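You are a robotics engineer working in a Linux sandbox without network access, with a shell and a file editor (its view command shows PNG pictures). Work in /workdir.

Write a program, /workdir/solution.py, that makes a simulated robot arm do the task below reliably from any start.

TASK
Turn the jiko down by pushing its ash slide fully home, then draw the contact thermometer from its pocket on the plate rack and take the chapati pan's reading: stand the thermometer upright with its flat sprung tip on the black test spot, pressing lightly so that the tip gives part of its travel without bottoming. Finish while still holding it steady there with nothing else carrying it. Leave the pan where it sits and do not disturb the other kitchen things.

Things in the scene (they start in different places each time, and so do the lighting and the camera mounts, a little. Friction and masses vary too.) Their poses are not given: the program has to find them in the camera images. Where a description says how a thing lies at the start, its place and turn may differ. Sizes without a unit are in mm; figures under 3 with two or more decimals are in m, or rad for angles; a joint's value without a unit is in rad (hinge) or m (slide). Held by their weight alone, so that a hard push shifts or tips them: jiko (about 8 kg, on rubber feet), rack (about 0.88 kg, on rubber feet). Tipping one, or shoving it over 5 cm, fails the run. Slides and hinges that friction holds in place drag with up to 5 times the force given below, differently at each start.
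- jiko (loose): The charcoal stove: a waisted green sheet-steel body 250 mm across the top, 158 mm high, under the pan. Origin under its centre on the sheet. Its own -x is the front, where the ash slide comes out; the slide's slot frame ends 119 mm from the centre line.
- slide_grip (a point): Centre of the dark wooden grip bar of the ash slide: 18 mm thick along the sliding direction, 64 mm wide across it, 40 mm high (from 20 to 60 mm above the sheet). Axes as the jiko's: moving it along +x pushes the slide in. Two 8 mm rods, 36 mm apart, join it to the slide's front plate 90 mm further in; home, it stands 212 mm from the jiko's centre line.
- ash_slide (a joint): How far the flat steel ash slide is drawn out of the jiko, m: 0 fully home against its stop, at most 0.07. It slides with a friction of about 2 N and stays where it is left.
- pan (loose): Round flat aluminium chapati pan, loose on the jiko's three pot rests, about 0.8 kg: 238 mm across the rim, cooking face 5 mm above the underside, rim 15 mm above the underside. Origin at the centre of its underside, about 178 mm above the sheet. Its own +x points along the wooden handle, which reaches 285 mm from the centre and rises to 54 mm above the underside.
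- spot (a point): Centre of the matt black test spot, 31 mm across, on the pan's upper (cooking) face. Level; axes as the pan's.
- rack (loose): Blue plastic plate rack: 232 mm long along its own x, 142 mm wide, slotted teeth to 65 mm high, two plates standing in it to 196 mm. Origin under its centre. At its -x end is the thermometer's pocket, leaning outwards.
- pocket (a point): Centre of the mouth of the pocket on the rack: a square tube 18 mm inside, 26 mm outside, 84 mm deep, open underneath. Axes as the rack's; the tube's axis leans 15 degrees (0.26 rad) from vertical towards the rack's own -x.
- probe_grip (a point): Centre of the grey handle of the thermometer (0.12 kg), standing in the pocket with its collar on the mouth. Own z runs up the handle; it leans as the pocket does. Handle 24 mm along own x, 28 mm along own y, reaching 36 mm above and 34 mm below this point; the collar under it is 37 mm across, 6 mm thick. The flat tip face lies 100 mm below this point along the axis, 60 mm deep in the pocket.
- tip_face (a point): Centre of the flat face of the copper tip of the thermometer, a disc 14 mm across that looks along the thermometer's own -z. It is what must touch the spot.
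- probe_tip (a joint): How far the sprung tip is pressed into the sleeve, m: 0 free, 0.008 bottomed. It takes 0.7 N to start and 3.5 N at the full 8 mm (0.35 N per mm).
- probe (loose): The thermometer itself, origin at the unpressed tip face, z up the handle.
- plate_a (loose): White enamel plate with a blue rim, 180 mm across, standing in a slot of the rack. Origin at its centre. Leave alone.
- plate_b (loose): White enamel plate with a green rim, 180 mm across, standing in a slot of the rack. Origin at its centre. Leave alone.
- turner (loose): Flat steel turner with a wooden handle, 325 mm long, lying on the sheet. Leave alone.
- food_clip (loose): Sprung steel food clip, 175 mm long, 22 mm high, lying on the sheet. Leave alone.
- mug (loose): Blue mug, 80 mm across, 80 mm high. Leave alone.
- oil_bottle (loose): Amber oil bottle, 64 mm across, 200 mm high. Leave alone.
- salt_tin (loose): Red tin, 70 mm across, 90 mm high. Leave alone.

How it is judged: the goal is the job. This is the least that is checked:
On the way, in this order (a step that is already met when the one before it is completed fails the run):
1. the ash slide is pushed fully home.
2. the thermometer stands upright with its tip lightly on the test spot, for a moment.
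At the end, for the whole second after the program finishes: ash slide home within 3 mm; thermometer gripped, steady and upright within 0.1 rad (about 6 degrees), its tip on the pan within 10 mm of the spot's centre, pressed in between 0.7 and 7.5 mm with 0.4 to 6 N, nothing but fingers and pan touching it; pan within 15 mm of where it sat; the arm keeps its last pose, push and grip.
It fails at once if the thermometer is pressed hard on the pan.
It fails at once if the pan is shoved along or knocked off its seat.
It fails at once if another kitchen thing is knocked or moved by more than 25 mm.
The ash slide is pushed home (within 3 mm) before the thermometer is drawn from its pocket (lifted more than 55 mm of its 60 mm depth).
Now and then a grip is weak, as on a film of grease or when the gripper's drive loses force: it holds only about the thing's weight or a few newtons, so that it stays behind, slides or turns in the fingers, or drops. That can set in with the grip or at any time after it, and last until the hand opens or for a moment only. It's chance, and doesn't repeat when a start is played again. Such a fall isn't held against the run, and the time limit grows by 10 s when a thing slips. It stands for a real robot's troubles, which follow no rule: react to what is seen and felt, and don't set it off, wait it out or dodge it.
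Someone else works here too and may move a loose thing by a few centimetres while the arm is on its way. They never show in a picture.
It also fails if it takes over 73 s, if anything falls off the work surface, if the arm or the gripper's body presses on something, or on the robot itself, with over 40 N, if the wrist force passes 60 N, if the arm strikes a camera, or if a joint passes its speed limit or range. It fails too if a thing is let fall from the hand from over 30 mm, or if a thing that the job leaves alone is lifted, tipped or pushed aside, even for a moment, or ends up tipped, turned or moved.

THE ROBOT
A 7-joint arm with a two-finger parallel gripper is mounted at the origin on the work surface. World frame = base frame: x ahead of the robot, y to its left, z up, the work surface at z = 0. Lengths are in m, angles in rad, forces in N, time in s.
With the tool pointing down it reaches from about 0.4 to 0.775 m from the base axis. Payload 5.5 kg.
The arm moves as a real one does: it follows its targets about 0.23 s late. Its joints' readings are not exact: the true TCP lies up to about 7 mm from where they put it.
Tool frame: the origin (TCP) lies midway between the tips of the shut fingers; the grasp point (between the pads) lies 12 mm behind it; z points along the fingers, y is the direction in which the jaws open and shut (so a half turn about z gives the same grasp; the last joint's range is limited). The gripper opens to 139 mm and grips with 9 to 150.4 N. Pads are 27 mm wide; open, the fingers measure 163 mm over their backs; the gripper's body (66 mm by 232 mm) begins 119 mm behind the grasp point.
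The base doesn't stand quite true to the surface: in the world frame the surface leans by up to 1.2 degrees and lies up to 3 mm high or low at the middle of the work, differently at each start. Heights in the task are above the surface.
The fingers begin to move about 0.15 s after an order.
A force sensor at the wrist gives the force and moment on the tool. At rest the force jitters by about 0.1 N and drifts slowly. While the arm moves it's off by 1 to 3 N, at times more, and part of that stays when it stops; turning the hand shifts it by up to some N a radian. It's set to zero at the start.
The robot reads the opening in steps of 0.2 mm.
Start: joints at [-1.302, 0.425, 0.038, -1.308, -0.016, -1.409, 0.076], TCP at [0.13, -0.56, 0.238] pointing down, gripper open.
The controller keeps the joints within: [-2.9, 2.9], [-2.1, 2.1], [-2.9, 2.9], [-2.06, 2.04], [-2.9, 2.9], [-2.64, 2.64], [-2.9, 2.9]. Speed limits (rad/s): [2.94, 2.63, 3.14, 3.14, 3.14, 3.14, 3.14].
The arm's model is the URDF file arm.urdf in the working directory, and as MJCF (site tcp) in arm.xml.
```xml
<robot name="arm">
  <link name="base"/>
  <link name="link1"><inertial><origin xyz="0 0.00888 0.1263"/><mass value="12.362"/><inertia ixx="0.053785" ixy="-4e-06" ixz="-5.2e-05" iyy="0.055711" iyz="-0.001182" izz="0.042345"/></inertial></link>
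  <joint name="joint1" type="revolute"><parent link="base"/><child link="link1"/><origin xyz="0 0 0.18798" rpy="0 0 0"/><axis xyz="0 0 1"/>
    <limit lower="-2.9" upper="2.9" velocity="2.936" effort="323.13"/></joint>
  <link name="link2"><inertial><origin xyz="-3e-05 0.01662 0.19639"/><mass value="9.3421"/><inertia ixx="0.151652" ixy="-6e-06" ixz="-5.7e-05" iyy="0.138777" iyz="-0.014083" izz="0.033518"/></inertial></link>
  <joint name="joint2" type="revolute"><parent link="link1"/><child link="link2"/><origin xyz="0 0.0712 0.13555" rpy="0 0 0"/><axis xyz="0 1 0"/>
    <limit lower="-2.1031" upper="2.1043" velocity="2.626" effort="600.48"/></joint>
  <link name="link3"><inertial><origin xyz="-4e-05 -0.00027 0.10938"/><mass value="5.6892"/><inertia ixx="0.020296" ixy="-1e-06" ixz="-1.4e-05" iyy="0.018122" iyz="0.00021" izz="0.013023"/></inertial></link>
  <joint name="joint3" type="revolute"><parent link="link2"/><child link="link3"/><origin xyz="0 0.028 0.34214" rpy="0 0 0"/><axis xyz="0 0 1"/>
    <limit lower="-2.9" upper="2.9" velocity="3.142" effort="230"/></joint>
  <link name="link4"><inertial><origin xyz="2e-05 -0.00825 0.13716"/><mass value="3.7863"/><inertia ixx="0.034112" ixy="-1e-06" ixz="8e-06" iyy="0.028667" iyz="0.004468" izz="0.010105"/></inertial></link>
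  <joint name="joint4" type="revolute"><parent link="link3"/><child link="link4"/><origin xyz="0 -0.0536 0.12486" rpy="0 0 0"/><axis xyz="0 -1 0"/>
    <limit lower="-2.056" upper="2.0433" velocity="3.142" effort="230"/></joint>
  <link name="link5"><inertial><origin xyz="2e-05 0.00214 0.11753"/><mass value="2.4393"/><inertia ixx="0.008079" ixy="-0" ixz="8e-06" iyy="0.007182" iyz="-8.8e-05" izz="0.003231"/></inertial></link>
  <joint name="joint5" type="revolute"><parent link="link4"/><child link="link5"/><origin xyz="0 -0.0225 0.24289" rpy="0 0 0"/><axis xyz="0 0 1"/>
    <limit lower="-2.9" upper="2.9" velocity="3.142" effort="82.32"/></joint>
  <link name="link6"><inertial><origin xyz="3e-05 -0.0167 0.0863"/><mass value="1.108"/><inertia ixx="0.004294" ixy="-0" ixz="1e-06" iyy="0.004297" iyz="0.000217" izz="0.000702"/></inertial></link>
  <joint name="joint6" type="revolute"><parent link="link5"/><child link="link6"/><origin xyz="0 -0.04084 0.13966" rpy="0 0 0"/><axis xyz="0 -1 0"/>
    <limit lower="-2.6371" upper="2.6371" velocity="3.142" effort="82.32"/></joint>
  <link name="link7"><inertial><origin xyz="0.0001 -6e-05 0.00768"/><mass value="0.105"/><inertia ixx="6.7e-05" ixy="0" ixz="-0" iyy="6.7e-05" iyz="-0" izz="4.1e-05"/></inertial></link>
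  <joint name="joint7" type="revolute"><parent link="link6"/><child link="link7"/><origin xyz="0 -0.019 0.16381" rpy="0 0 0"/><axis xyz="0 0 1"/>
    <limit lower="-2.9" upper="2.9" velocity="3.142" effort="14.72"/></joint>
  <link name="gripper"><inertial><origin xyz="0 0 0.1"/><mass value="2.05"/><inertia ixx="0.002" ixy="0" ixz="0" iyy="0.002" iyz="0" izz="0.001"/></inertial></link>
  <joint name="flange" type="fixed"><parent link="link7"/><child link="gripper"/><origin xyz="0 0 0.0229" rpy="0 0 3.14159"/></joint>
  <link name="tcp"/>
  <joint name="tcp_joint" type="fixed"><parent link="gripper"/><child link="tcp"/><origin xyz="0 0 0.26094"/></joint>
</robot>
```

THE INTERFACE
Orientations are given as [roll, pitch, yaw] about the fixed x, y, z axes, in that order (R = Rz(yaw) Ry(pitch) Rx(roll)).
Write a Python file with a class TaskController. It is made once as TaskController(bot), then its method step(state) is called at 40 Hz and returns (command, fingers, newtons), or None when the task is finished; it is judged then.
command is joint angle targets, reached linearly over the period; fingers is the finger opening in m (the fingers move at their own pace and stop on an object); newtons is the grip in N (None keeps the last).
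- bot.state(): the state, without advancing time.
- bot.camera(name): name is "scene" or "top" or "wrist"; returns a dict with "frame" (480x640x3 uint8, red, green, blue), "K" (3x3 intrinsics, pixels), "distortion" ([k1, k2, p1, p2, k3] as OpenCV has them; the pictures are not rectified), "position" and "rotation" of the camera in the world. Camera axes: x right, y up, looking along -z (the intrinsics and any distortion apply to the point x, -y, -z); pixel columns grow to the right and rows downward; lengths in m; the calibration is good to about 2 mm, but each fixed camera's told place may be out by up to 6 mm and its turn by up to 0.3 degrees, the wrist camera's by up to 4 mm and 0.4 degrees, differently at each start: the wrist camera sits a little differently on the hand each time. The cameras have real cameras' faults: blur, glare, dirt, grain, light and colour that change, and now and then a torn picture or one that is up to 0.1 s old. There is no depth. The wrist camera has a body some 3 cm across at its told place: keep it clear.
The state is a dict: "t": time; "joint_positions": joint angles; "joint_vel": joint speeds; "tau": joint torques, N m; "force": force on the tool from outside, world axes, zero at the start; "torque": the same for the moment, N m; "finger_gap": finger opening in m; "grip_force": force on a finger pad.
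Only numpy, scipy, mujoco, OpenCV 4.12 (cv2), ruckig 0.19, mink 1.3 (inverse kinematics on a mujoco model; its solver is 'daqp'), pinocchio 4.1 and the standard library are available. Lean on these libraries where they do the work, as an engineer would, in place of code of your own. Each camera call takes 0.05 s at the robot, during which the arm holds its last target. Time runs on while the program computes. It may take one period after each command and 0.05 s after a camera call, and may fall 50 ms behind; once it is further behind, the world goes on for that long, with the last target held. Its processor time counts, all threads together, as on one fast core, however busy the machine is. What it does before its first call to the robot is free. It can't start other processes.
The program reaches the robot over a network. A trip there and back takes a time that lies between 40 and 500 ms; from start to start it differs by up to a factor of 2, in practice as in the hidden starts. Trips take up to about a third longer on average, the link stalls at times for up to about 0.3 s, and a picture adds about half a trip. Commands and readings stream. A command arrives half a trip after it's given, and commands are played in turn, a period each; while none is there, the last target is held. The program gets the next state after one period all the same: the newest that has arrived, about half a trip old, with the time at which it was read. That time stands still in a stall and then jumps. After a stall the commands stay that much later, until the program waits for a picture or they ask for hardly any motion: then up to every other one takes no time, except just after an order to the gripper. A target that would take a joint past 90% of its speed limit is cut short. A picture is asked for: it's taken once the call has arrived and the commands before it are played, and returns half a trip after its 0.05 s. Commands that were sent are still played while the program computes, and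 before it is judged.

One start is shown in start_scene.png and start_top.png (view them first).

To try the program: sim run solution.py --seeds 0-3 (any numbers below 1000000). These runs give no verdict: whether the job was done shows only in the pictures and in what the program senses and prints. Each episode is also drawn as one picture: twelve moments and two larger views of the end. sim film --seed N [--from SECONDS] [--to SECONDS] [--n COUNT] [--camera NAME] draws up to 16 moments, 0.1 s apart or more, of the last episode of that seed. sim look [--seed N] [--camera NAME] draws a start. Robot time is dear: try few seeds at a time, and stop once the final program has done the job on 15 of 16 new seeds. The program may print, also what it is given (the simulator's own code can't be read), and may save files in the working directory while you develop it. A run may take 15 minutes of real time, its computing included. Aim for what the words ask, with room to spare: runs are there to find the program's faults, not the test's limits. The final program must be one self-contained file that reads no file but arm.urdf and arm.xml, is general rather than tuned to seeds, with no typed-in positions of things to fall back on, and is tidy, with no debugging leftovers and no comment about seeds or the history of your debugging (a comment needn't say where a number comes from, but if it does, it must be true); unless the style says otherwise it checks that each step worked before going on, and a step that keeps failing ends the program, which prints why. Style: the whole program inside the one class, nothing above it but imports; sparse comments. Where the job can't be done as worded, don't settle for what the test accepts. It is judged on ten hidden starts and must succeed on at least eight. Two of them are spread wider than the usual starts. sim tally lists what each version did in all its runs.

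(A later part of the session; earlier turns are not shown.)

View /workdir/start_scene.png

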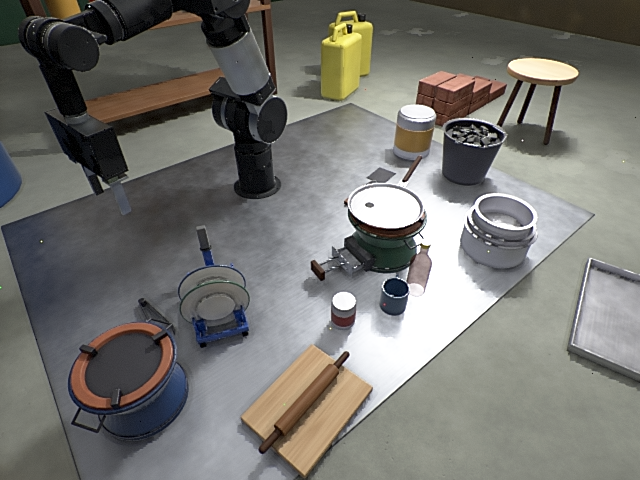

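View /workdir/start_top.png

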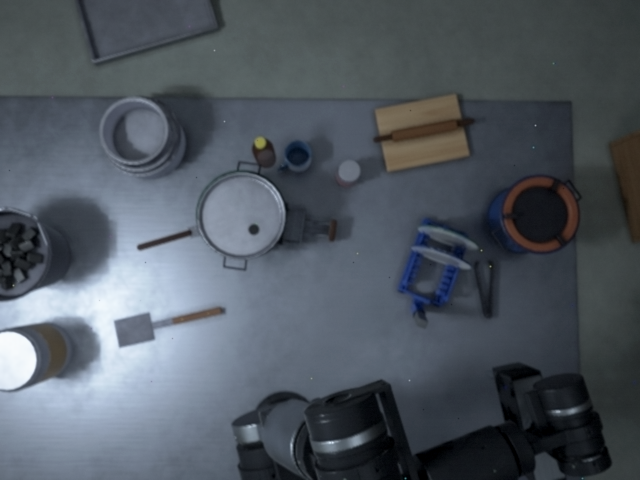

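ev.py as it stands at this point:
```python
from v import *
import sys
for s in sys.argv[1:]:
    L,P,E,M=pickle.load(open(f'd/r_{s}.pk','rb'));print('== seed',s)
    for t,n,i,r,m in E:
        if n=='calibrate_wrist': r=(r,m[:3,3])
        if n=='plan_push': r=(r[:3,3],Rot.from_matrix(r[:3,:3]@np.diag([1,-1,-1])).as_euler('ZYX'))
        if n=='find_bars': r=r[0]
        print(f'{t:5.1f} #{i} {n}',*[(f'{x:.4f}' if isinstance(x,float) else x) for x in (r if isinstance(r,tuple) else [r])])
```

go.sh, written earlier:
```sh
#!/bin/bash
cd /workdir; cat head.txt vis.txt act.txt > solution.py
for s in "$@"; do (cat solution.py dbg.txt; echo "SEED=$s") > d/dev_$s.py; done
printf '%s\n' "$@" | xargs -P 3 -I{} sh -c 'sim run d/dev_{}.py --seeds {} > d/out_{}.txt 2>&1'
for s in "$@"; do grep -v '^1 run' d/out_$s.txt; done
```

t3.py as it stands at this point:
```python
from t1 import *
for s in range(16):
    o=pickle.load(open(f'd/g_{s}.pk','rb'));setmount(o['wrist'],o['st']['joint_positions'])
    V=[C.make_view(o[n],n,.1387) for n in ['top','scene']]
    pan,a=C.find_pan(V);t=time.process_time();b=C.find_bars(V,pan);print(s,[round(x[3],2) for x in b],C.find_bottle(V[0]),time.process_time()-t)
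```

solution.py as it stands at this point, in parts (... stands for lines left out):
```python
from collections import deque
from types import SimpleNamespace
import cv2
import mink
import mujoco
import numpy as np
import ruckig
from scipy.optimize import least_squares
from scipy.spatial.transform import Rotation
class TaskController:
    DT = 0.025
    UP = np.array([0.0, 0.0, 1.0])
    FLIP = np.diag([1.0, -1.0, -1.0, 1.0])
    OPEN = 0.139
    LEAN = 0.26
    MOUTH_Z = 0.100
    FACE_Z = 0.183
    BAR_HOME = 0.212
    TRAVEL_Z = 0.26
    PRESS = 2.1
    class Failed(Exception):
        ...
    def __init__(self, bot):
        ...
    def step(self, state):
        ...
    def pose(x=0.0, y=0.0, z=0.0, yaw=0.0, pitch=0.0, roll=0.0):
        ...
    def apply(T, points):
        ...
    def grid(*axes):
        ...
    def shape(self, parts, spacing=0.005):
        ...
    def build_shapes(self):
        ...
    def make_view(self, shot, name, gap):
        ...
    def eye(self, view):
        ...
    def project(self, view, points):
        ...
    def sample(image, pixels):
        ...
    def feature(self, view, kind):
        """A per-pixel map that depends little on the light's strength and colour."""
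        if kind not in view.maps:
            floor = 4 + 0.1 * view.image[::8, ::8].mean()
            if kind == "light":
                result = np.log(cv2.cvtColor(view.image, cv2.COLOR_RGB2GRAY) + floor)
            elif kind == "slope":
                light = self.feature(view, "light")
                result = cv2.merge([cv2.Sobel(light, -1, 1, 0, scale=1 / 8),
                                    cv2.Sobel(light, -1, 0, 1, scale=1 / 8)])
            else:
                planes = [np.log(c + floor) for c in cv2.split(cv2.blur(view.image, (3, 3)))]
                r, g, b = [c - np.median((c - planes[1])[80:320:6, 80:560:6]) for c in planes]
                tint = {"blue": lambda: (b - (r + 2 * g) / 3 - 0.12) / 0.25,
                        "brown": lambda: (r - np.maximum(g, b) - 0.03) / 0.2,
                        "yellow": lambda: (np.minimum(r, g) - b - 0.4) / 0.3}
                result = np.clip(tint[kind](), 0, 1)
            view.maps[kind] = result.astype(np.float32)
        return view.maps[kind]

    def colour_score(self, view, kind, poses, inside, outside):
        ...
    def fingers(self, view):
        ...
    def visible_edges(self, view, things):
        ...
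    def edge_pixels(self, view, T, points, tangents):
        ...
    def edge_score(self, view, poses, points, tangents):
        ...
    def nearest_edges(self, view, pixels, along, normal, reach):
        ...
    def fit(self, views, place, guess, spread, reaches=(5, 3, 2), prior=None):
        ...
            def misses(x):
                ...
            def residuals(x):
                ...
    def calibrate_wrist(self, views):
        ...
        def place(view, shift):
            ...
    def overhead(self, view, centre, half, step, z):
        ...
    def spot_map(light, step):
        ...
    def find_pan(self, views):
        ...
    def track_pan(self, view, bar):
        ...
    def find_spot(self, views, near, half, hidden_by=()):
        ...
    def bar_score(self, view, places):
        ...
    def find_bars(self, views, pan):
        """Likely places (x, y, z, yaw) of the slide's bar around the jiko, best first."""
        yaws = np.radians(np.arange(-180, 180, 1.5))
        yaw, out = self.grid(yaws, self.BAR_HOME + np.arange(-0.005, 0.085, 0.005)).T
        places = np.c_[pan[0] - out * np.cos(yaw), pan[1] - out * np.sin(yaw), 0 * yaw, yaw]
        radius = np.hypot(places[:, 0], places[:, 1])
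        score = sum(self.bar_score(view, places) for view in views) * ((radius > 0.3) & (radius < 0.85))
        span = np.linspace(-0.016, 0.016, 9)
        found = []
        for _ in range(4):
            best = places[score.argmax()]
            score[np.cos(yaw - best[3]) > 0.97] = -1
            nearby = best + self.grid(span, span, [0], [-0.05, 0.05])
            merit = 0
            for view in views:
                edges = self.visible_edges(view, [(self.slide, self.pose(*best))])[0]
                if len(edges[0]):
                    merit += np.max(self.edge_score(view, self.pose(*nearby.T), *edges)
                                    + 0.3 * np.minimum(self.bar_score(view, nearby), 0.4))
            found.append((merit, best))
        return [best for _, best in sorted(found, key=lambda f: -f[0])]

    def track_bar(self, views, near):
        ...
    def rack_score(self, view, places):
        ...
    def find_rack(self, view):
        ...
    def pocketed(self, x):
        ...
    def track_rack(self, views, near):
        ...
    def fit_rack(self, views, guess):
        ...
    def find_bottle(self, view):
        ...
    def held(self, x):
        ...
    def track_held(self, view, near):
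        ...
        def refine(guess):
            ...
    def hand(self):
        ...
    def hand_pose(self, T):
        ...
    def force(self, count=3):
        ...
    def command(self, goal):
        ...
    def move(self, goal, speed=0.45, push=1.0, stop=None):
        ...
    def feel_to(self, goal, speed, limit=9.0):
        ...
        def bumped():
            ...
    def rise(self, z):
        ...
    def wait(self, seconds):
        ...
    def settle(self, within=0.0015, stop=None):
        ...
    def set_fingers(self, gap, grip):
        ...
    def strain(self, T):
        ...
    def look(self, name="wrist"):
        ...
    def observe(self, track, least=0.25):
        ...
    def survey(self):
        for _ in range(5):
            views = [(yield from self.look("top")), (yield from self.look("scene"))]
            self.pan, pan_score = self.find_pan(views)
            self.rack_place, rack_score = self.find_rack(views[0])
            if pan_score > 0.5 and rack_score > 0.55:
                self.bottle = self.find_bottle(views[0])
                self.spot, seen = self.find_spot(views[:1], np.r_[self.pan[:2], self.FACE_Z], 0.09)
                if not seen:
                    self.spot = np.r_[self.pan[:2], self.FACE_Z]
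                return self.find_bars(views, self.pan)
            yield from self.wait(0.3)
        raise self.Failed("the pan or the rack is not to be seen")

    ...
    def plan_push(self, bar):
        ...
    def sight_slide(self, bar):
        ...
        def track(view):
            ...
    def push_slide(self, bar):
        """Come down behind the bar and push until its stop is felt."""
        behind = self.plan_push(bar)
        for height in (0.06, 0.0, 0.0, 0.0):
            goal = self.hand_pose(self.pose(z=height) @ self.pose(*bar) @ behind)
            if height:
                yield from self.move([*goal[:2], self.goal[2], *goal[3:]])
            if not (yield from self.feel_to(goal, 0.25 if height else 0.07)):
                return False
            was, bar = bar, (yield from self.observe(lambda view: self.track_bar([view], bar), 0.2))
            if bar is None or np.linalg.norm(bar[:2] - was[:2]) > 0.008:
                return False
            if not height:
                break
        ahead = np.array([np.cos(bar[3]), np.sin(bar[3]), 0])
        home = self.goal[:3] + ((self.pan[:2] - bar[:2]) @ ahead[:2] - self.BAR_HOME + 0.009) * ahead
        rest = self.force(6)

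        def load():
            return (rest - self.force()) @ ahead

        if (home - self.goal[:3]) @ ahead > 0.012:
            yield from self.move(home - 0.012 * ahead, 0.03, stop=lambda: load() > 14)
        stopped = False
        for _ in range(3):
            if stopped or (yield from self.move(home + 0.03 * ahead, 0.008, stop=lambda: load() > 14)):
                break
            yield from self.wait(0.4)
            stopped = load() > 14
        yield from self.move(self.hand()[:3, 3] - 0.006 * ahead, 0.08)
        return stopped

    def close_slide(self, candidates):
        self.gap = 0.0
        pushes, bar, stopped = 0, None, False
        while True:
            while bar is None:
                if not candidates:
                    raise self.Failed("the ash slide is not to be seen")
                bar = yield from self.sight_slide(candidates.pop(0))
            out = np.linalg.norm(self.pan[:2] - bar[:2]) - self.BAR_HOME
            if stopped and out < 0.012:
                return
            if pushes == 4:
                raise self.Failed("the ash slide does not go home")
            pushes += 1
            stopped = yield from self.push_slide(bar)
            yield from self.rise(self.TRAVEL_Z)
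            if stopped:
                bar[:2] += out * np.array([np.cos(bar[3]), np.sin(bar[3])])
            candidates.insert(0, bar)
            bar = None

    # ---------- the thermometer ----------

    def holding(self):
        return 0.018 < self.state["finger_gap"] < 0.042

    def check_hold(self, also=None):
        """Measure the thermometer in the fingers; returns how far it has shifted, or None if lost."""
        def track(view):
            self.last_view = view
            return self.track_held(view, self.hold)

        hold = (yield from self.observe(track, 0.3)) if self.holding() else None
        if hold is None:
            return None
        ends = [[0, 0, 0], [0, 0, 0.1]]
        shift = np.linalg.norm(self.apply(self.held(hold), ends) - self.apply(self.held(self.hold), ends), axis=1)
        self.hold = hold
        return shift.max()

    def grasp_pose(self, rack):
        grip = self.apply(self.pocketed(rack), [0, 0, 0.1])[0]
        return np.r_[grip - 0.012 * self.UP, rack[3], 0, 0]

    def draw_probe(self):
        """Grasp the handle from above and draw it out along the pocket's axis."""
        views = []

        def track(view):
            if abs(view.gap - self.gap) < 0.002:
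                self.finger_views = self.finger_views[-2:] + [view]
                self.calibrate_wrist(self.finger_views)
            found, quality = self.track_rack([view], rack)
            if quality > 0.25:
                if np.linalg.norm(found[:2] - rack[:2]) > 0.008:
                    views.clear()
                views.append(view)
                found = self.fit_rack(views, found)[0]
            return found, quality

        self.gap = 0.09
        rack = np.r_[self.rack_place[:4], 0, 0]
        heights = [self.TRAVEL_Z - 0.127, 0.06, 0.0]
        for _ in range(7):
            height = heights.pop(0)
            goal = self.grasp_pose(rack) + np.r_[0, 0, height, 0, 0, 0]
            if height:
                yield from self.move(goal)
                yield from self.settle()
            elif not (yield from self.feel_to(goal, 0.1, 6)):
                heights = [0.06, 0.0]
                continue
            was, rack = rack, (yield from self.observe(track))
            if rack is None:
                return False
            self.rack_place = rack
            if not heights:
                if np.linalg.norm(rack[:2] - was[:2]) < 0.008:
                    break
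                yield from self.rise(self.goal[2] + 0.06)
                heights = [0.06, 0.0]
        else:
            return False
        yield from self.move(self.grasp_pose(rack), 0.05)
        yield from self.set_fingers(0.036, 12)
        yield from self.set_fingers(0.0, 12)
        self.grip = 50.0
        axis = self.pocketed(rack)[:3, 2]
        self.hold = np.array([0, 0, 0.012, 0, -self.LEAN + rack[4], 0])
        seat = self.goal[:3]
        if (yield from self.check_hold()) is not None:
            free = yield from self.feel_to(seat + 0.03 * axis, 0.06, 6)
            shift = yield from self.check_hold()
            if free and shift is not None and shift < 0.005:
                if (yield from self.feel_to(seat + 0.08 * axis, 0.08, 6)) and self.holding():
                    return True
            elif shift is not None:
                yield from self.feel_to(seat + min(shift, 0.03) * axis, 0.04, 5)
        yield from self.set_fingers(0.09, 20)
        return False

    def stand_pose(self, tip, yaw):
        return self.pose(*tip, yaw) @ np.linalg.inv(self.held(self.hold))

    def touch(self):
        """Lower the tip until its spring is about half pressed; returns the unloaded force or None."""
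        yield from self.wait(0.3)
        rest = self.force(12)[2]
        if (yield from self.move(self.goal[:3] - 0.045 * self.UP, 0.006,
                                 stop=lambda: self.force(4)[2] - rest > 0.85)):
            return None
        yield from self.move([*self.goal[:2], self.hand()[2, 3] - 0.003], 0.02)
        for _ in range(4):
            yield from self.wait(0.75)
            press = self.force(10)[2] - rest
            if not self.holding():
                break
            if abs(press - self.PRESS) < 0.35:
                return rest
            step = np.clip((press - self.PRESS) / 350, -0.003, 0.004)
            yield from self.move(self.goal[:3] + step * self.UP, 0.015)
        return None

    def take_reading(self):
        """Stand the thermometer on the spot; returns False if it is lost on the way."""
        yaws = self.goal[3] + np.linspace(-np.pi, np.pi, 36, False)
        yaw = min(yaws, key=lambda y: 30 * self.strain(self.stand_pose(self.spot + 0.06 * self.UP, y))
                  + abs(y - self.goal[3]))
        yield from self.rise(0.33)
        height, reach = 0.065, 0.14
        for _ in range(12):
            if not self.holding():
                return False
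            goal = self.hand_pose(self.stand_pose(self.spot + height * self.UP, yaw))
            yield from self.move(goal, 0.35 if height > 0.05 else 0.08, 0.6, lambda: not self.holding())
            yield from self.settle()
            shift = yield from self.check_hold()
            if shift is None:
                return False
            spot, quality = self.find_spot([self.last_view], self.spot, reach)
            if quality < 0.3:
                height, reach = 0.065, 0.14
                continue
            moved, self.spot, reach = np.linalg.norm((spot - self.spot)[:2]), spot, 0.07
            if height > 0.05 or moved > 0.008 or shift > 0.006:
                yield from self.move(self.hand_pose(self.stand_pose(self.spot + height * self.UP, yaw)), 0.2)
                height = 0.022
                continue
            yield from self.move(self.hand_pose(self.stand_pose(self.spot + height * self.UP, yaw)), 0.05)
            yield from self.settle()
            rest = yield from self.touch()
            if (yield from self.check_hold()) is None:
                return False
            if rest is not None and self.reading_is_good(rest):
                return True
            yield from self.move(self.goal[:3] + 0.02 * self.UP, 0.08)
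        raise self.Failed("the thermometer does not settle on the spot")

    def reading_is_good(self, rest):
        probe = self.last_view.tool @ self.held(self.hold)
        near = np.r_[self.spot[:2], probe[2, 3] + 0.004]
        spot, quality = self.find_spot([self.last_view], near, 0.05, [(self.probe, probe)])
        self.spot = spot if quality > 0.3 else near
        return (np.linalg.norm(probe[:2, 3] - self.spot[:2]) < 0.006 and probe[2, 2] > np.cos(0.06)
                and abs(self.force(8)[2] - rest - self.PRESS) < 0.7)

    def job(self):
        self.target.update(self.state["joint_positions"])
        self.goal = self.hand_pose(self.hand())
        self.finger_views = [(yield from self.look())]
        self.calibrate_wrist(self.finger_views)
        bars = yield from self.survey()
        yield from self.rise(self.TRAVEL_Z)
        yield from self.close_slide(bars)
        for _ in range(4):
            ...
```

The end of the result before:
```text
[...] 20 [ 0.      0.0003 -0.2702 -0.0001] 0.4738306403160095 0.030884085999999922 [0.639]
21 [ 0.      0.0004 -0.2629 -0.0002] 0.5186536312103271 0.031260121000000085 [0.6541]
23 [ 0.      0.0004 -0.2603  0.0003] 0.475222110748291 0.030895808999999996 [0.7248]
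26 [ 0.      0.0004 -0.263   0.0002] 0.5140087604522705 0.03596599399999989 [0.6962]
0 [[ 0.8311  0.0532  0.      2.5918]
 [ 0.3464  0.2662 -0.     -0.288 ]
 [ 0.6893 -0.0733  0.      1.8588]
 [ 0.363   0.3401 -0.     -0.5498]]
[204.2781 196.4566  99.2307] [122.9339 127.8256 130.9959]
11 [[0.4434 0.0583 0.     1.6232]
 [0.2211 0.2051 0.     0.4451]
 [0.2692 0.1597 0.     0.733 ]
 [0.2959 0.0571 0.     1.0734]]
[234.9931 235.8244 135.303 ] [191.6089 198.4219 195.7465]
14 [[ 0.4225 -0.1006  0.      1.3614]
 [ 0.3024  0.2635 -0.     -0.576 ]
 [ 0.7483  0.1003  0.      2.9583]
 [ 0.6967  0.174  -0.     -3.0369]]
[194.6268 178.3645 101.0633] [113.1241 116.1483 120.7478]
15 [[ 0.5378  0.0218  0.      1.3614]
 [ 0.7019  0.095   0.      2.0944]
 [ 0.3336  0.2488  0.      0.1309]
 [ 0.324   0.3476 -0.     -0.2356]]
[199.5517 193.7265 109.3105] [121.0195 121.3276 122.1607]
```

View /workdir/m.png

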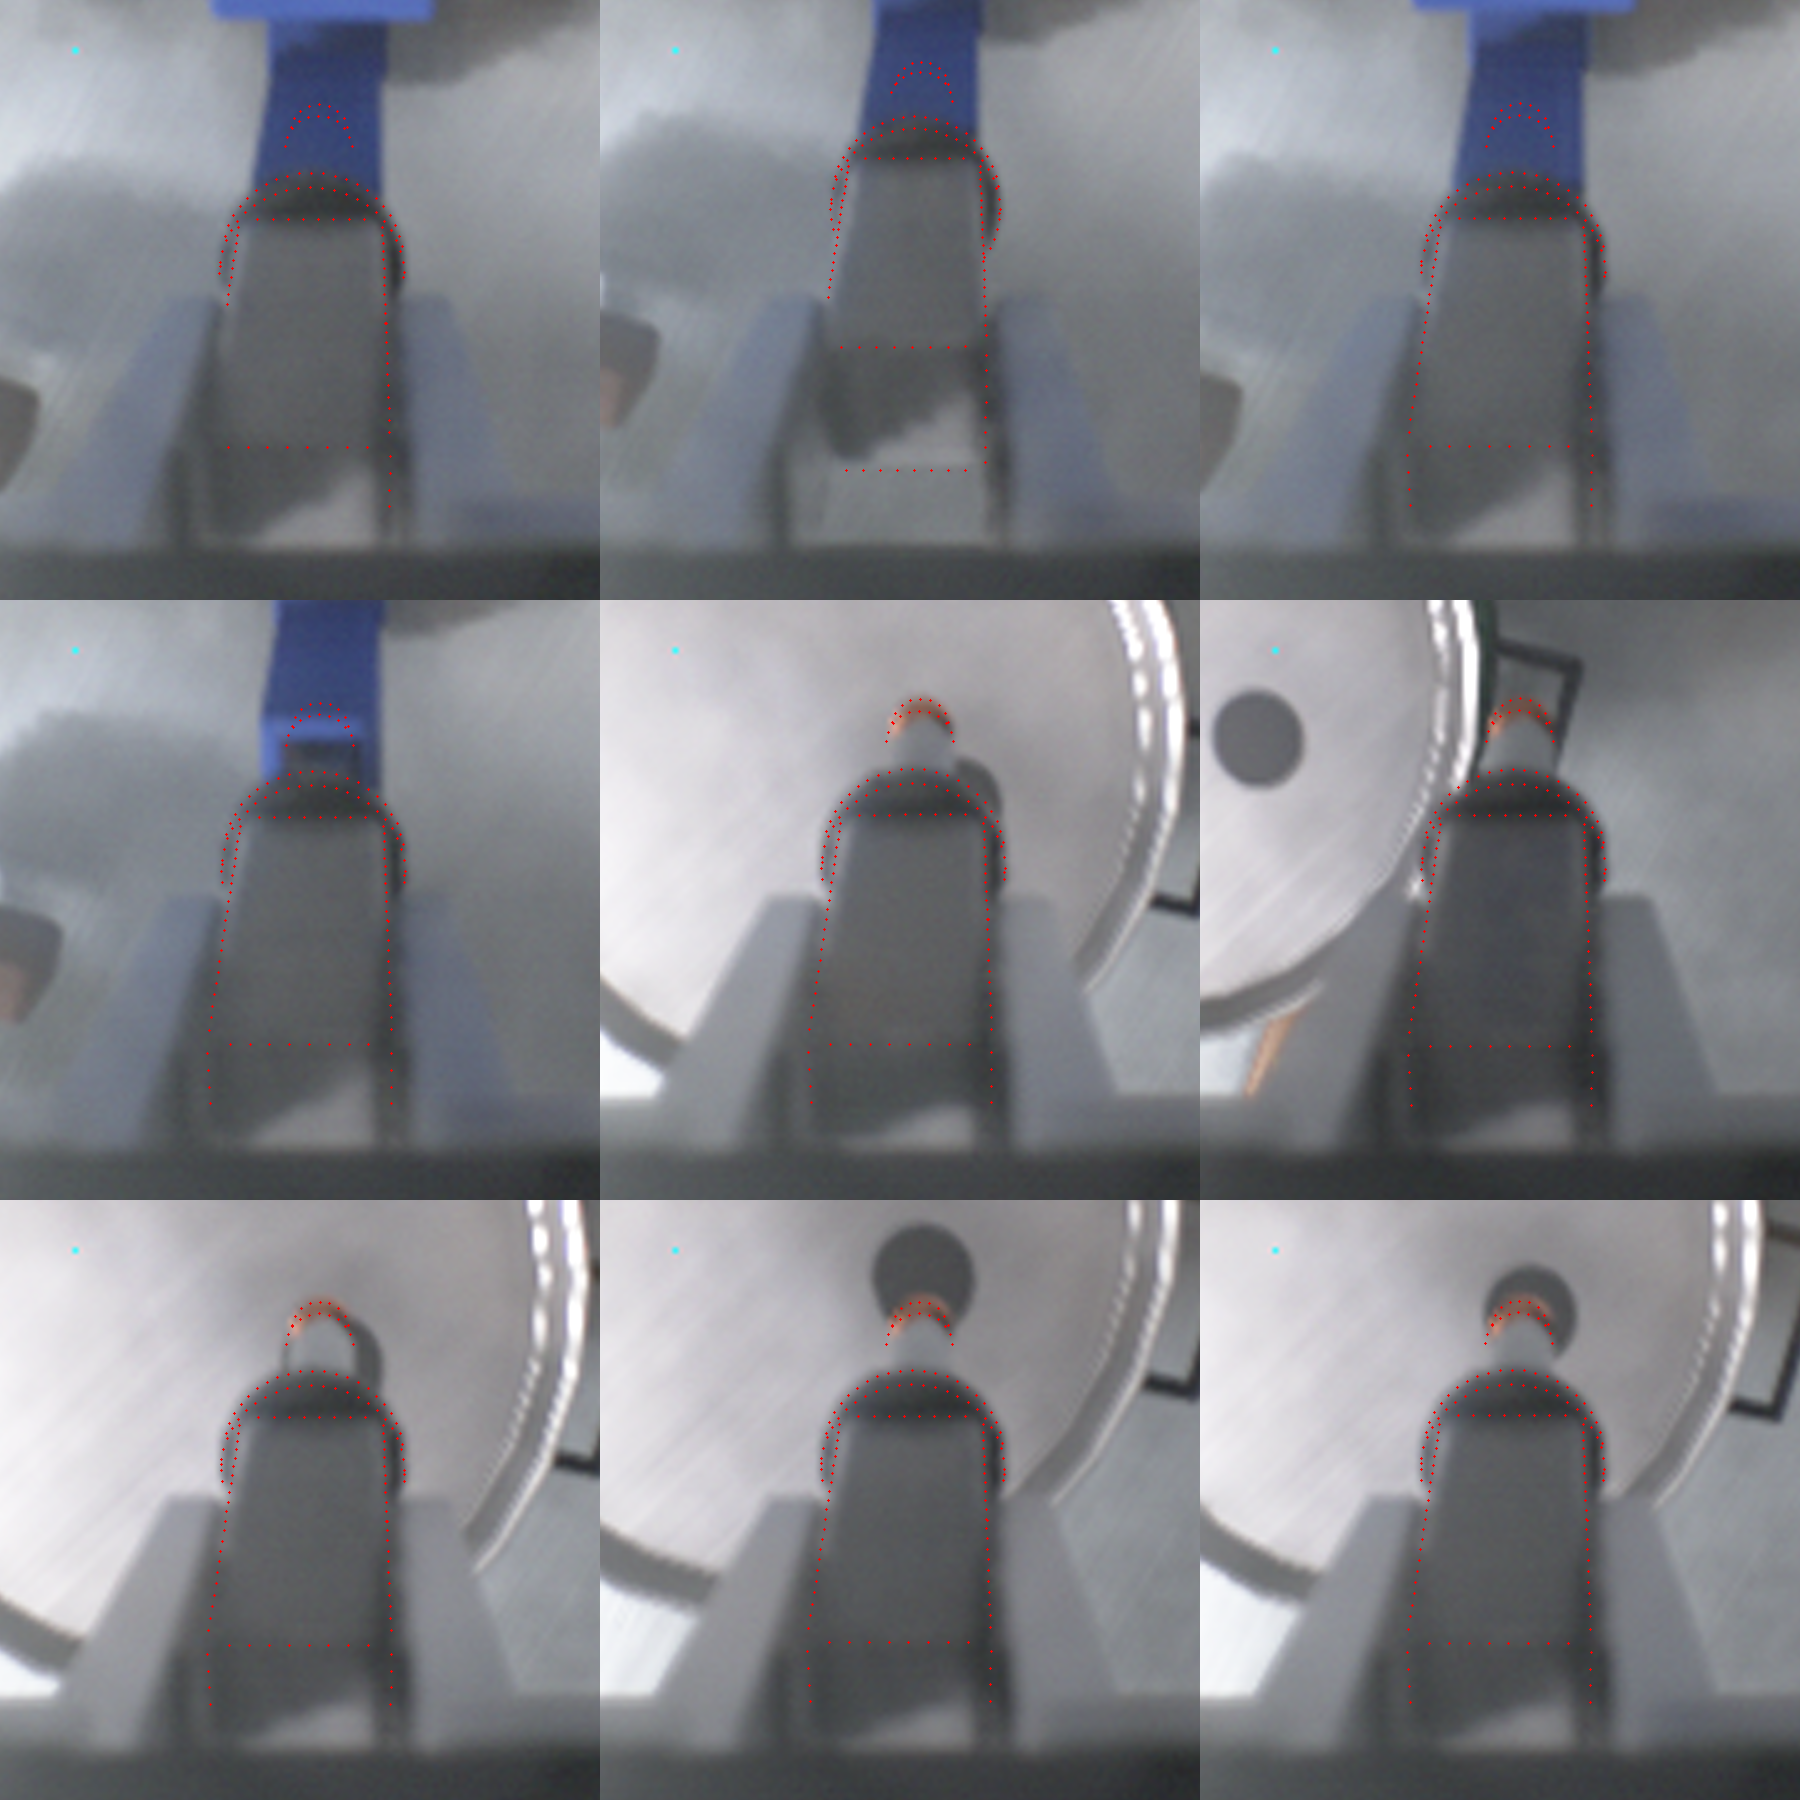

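```bash
cd /workdir; python3 - <<'E'
s=open('vis.txt').read()
s=s.replace('(np.minimum(r, g) - b - 0.4) / 0.3','(g - b - 2 * np.abs(r - g) - 0.1) / 0.2')
s=s.replace("(radius > 0.3) & (radius < 0.85))","(radius > 0.35) & (radius < 0.8))").replace("for _ in range(4):\n            best = places","for _ in range(5):\n            best = places").replace("> 0.97] = -1","> 0.99] = -1")
open('vis.txt','w').write(s)
s=open('act.txt').read()
s=s.replace("self.find_spot(views[:1], np.r_","self.find_spot(views[0], np.r_")
a=s.index("        stopped = False\n        for _ in range(3):");b=s.index("    def close_slide")
s=s[:a]+'''        stopped = not (yield from self.move(home + 0.03 * ahead, 0.008, stop=lambda: load() > 14))
        yield from self.move(self.hand()[:3, 3] - 0.007 * ahead, 0.1)
        return stopped

'''+s[b:]
s=s.replace("bar[:2] += out * np.array([np.cos(bar[3]), np.sin(bar[3])])","bar = bar + out * np.array([np.cos(bar[3]), np.sin(bar[3]), 0, 0])")
a=s.index("    def holding");b=s.index("    def grasp_pose")
s=s[:a]+'''    def holding(self):
        return 0.018 < self.state["finger_gap"] < 0.042

    def clamp(self, pitch):
        """Close gently on the handle, then tighten; returns whether the grip is firm."""
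        yield from self.set_fingers(0.036, 12)
        yield from self.set_fingers(0.0, 12)
        self.grip = 50.0
        self.grasped = self.hold = np.array([0, 0, pitch, 0])
        for _ in range(30):
            yield from self.wait(0.02)
            if self.state["grip_force"] > 30:
                return self.holding()
        return False

    def check_hold(self, **how):
        """Measure the thermometer in the fingers; returns how far it has shifted, or None if lost."""
        def track(view):
            self.view = view
            return self.track_held(view, self.grasped, **how)

        hold = (yield from self.observe(track, 0.22)) if self.holding() else None
        if hold is None:
            return None
        shift = np.linalg.norm((self.held(hold) - self.held(self.hold))[:3, 3])
        self.hold = hold
        self.view.blockers = [(self.probe, self.view.tool @ self.held(hold))]
        return shift

'''+s[b:]
a=s.index("        yield from self.set_fingers(0.036, 12)\n        yield from self.set_fingers(0.0, 12)\n        self.grip = 50.0\n        axis");b=s.index("    def stand_pose")
s=s[:a]+'''        seat, axis = self.goal[:3], self.pocketed(rack)[:3, 2]
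        if (yield from self.clamp(rack[4] - self.LEAN)):
            free = yield from self.feel_to(seat + 0.025 * axis, 0.06, 6)
            slid = yield from self.check_hold(seated=True)
            if free and slid is not None and slid < 0.008 and self.state["grip_force"] > 30:
                if (yield from self.feel_to(seat + 0.075 * axis, 0.1, 6)) and self.holding():
                    return True
            if self.holding():
                yield from self.feel_to(seat + np.clip(self.hold[3], 0, 0.025) * axis, 0.04, 5)
        yield from self.set_fingers(0.09, 20)
        return False

'''+s[b:]
a=s.index("    def take_reading");b=s.index("    def job")
s=s[:a]+'''    def take_reading(self):
        """Stand the thermometer on the spot; returns False if it is lost on the way."""
        def over(height, back=0.0):
            tip = self.spot + [-back * np.cos(yaw), -back * np.sin(yaw), height]
            return self.hand_pose(self.stand_pose(tip, yaw))

        def lost():
            return not self.holding()

        yaw = min(self.goal[3] + np.linspace(-np.pi, np.pi, 36, False),
                  key=lambda y: 30 * self.strain(self.stand_pose(self.spot + 0.06 * self.UP, y))
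                  + abs(y - self.goal[3]))
        goal = over(0.06, 0.04)
        yield from self.move([*self.goal[:2], max(goal[2], self.goal[2]), self.goal[3], *goal[4:]], stop=lost)
        height, clearance = 0.06, 0.02
        for _ in range(10):
            if lost() or not (yield from self.move(over(height, 0.04), 0.35, 0.7, lost)):
                return False
            yield from self.settle()
            if (yield from self.check_hold()) is None:
                return False
            sighting = self.view
            spot, quality = self.find_spot(sighting, self.spot, 0.1)
            if quality < 0.45:
                height = 0.11 if height == 0.06 else 0.06
                continue
            self.spot, height = spot, 0.03
            if not (yield from self.feel_to(over(clearance), 0.15, 5)):
                self.spot[2] += 0.015
                continue
            rest = yield from self.touch()
            shift = yield from self.check_hold(pressed=True)
            if shift is None:
                return False
            if rest is not None and shift < 0.004:
                probe = self.view.blockers[0][1]
                eye = self.eye(sighting)[:3, 3]
                self.spot = eye + (spot - eye) * (probe[2, 3] + 0.004 - eye[2]) / (spot - eye)[2]
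                spot, quality = self.fit_spot(self.view, self.spot)
                if (quality > 0.3 and np.linalg.norm(probe[:2, 3] - spot[:2]) < 0.006
                        and probe[2, 2] > np.cos(0.06) and abs(self.force(6)[2] - rest - self.PRESS) < 0.7):
                    return True
                clearance = 0.008
            yield from self.move(self.goal[:3] + 0.02 * self.UP, 0.08)
        raise self.Failed("the thermometer does not settle on the spot")

'''+s[b:]
s=s.replace("                yield from self.wait(0.3)\n                return\n","                return\n")
open('act.txt','w').write(s)
E
sed -i "s/reading_is_good/fit_spot clamp/" dbg.txt; sed -i 's/round(x\[3\],2)/float(round(x[3],2))/' t3.py; python3 t3.py; ./go.sh 0 8 11; python3 ev.py 0 8 11 | grep -v -e feel_to -e calibrate -e track_rack
```

```text
0 [-0.29, 1.86, 2.04, -0.45, -0.13] [ 0.79  -0.164  0.2  ] 0.23321205499999986
1 [1.86, -0.99, -0.79, -1.44, -1.6] [ 0.79  -0.074  0.2  ] 0.21244011499999993
2 [1.6, 1.44, 1.75, 2.33, 2.02] [ 0.772 -0.188  0.2  ] 0.21519346800000005
3 [1.49, 1.34, 2.59, -0.21, -0.05] [0.802 0.094 0.2  ] 0.2272699440000001
4 [1.34, 1.99, 1.83, 1.18, 1.49] [0.832 0.01  0.2  ] 0.21979518600000025
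5 [1.26, 1.1, 2.07, -0.37, -0.52] [ 0.802 -0.08   0.2  ] 0.21885959700000024
6 [1.47, -0.55, -0.71, -0.86, -1.44] [ 0.772 -0.134  0.2  ] 0.2109504069999999
7 [1.15, 1.31, 2.23, -1.7, -1.54] [0.808 0.046 0.2  ] 0.21787626400000004
8 [1.65, -0.42, -0.13, 1.81, 0.03] [ 0.76  -0.026  0.2  ] 0.22294021200000014
9 [1.83, 1.99, 1.68, -0.92, -1.1] [ 0.802 -0.188  0.2  ] 0.2057580029999997
10 [1.62, 2.3, 0.1, -0.05, -0.29] [ 0.82  -0.068  0.2  ] 0.1607000600000008
11 [1.62, -0.29, 1.78, -0.13, 1.47] [0.808 0.082 0.2  ] 0.15721436299999958
12 [1.96, 0.24, 0.5, 0.08, 0.94] [ 0.748 -0.038  0.2  ] 0.16139334799999983
13 [1.75, 2.36, -0.34, -0.1, 0.05] [ 0.82 -0.14  0.2 ] 0.18666280699999938
14 [1.36, -0.58, 2.96, -3.04, -2.85] [0.748 0.1   0.2  ] 0.19992144600000028
15 [1.36, 2.09, 0.13, -0.08, -0.24] [0.742 0.028 0.2  ] 0.1795528390000003
seed 0: ran (38.64 s, 0.34 s of it while the program computed)
  peaks (forces smoothed over 0.04 s; joint_speed as a share of its limit): {'wrist_N': 21.9, 'joint_speed': 0.37}
seed 0 drawn, picture: /workdir/pics/film_22_0.png
seed 8: ran (38.25 s, 0.41 s of it while the program computed)
  peaks (forces smoothed over 0.04 s; joint_speed as a share of its limit): {'wrist_N': 26.12, 'joint_speed': 0.41}
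seed 8 drawn, picture: /workdir/pics/film_23_8.png
seed 11: ran (38.58 s, 0.24 s of it while the program computed)
  peaks (forces smoothed over 0.04 s; joint_speed as a share of its limit): {'wrist_N': 27.2, 'joint_speed': 0.42}
seed 11 drawn, picture: /workdir/pics/film_24_11.png
== seed 0
  0.8 #2 find_pan [0.6121 0.1875 0.1875] 0.95133305
  0.8 #2 find_rack [ 0.3806 -0.3421  0.     -0.0545] 0.9436134
  0.8 #2 find_bottle [ 0.79  -0.164  0.2  ]
  0.8 #2 fit_spot [0.6005 0.1393 0.183 ] 0.8110
  0.8 #2 find_spot [0.6005 0.1393 0.183 ] 0.8110
  0.8 #2 find_bars [ 0.3465  0.2662 -0.     -0.288 ]
  4.9 #3 track_bar [ 0.652  -0.0642  0.0028  1.7316] 0.6717
  4.9 #3 track_pan [0.6156 0.1852 0.1858]
  4.9 #3 plan_push [-0.034  0.     0.036] [0.   0.16 0.  ]
  7.4 #4 track_bar [ 0.6504 -0.0642  0.0047  1.702 ] 0.5299
  9.1 #5 track_bar [ 0.6503 -0.0643  0.0053  1.6994] 0.3958
 14.2 #5 push_slide True
 16.8 #6 track_bar [ 0.6457 -0.0244  0.0037  1.731 ] 0.4862
 16.8 #6 track_pan [0.6158 0.1855 0.1867]
 16.8 #6 close_slide None
 19.4 #7 fit_rack [ 0.3761 -0.3387 -0.0041 -0.0828  0.0034  0.0184] 0.6325
 19.4 #7 fit_rack [ 0.3758 -0.3385 -0.0046 -0.0486  0.0034  0.0158] 0.6763
 20.9 #8 fit_rack [ 0.3735 -0.3392 -0.0088 -0.0772  0.0022  0.02  ] 0.6860
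 20.9 #8 fit_rack [ 0.3731 -0.3388 -0.012  -0.07    0.0037  0.0229] 0.7013
 22.7 #9 fit_rack [ 0.374  -0.3398 -0.0012 -0.0536  0.0005  0.0207] 0.8416
 22.7 #9 fit_rack [ 0.3741 -0.3393 -0.0034 -0.0525  0.0116  0.022 ] 0.7032
 24.7 #9 clamp True
 26.2 #10 track_held [ 0.0001  0.0007 -0.249  -0.0018] 0.6278
 26.2 #10 check_hold 0.0019
 27.4 #10 draw_probe True
 31.4 #11 track_held [-0.      0.0005 -0.2605 -0.0029] 0.5265
 31.4 #11 check_hold 0.0015
 31.4 #11 fit_spot [0.5925 0.1478 0.183 ] 0.5727
 31.4 #11 find_spot [0.5925 0.1478 0.183 ] 0.5727
 36.5 #11 touch -0.6468
 36.8 #12 track_held [-0.      0.0006 -0.2348 -0.0015] 0.4888
 36.8 #12 check_hold 0.0029
 36.8 #12 fit_spot [0.5907 0.146  0.1887] 0.6133
 36.8 #12 take_reading True
== seed 8
  0.7 #2 find_pan [0.5345 0.2275 0.1787] 1.0230389
  0.7 #2 find_rack [ 0.4094 -0.2543  0.     -0.6981] 0.9546948
  0.7 #2 find_bottle [ 0.76  -0.026  0.2  ]
  0.7 #2 fit_spot [0.4799 0.2295 0.183 ] 0.8453
  0.7 #2 find_spot [0.4799 0.2295 0.183 ] 0.8453
  0.7 #2 find_bars [ 0.3201  0.3163 -0.     -0.3927]
  5.0 #3 track_bar [ 0.5502 -0.0227  0.0008  1.6685] 0.6611
  5.0 #3 track_pan [0.5244 0.24   0.1838]
  5.0 #3 plan_push [-0.034  0.     0.036] [0.   0.16 0.  ]
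  7.6 #4 track_bar [ 0.5486 -0.0262 -0.0052  1.6679] 0.5633
  9.3 #5 track_bar [ 0.5483 -0.0266 -0.0045  1.6704] 0.5449
 13.7 #5 push_slide True
 16.3 #6 track_bar [ 0.5442  0.0298 -0.0028  1.6895] 0.5999
 16.3 #6 track_pan [0.5233 0.2388 0.1802]
 16.3 #6 close_slide None
 19.2 #7 fit_rack [ 0.4034 -0.2473 -0.0061 -0.6761  0.0004  0.0017] 0.8155
 19.2 #7 fit_rack [ 0.4034 -0.2473 -0.0061 -0.6761  0.0008  0.0018] 0.8125
 20.8 #8 fit_rack [ 0.4036 -0.2479 -0.0036 -0.6785  0.0015  0.0011] 0.8168
 20.8 #8 fit_rack [ 0.4036 -0.2477 -0.0042 -0.6783  0.0013  0.0018] 0.7953
 22.4 #9 fit_rack [ 0.4029 -0.2476 -0.0013 -0.6788 -0.0004  0.0009] 0.8463
 22.4 #9 fit_rack [ 0.403  -0.2472 -0.0022 -0.68    0.0022  0.0026] 0.7712
 24.1 #9 clamp True
 25.2 #10 track_held [ 0.      0.0003 -0.2578  0.0012] 0.5924
 25.2 #10 check_hold 0.0012
 26.4 #10 draw_probe True
 30.1 #11 track_held [ 0.     -0.     -0.2671 -0.0009] 0.5992
 30.1 #11 check_hold 0.0023
 30.1 #11 fit_spot [0.4742 0.2415 0.183 ] 0.9898
 30.1 #11 find_spot [0.4742 0.2415 0.183 ] 0.9898
 36.2 #11 touch -1.4572
 36.5 #12 track_held [ 0.     -0.     -0.2577 -0.0011] 0.5912
 36.5 #12 check_hold 0.0009
 36.5 #12 fit_spot [0.4741 0.2413 0.183 ] 0.9877
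 36.5 #12 take_reading True
== seed 11
  0.8 #2 find_pan [0.4309 0.3057 0.1753] 0.9163451
  0.8 #2 find_rack [ 0.4794 -0.3163  0.     -0.3791] 0.7493537
  0.8 #2 find_bottle [0.808 0.082 0.2  ]
  0.8 #2 fit_spot [0.4002 0.2681 0.183 ] 0.4398
  0.8 #2 find_spot [0.4002 0.2681 0.183 ] 0.4398
  0.8 #2 find_bars [ 0.2325  0.3645 -0.     -0.288 ]
  4.8 #3 track_bar [ 0.4487  0.0671 -0.0023  1.6305] 0.5104
  4.8 #3 track_pan [0.4295 0.3204 0.1807]
  4.8 #3 plan_push [-0.034  0.     0.036] [0.   0.16 0.  ]
  7.4 #4 track_bar [ 0.4474  0.0668 -0.0049  1.6457] 0.5208
  9.2 #5 track_bar [ 0.4472  0.0653 -0.0067  1.639 ] 0.5207
 11.4 #5 push_slide True
 14.0 #6 track_bar [ 0.4457  0.1001 -0.0005  1.6277] 0.3812
 14.0 #6 track_pan [0.4373 0.318  0.1825]
 14.0 #6 close_slide None
 17.0 #7 fit_rack [ 0.4839 -0.3112 -0.0033 -0.3853 -0.0001  0.0112] 0.6878
 17.0 #7 fit_rack [ 0.4839 -0.3111 -0.0039 -0.3851 -0.0006  0.0114] 0.6915
 18.5 #8 fit_rack [ 0.4822 -0.3107 -0.0079 -0.351   0.0037  0.0018] 0.7868
 18.5 #8 fit_rack [ 0.482  -0.3105 -0.0094 -0.3496  0.0007  0.0035] 0.8137
 20.2 #9 fit_rack [ 0.481  -0.3098 -0.0075 -0.3514 -0.0025  0.0005] 0.8160
 20.2 #9 fit_rack [ 0.4811 -0.3096 -0.0092 -0.3515  0.007   0.0027] 0.7460
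 21.9 #9 clamp True
 23.2 #10 track_held [ 0.      0.0008 -0.2532 -0.0021] 0.4699
 23.2 #10 check_hold 0.0022
 24.3 #10 draw_probe True
 28.5 #11 track_held [-0.0001 -0.0008 -0.257  -0.0018] 0.5166
 28.5 #11 check_hold 0.0016
 28.5 #11 fit_spot [0.4059 0.2768 0.183 ] 0.6507
 28.5 #11 find_spot [0.4059 0.2768 0.183 ] 0.6507
 36.4 #11 touch -0.9531
 36.6 #12 track_held [ 0.0001  0.0011 -0.2589 -0.0025] 0.6318
 36.6 #12 check_hold 0.0020
 36.6 #12 fit_spot [0.4049 0.2778 0.1747] 0.9724
 36.6 #12 take_reading True
```

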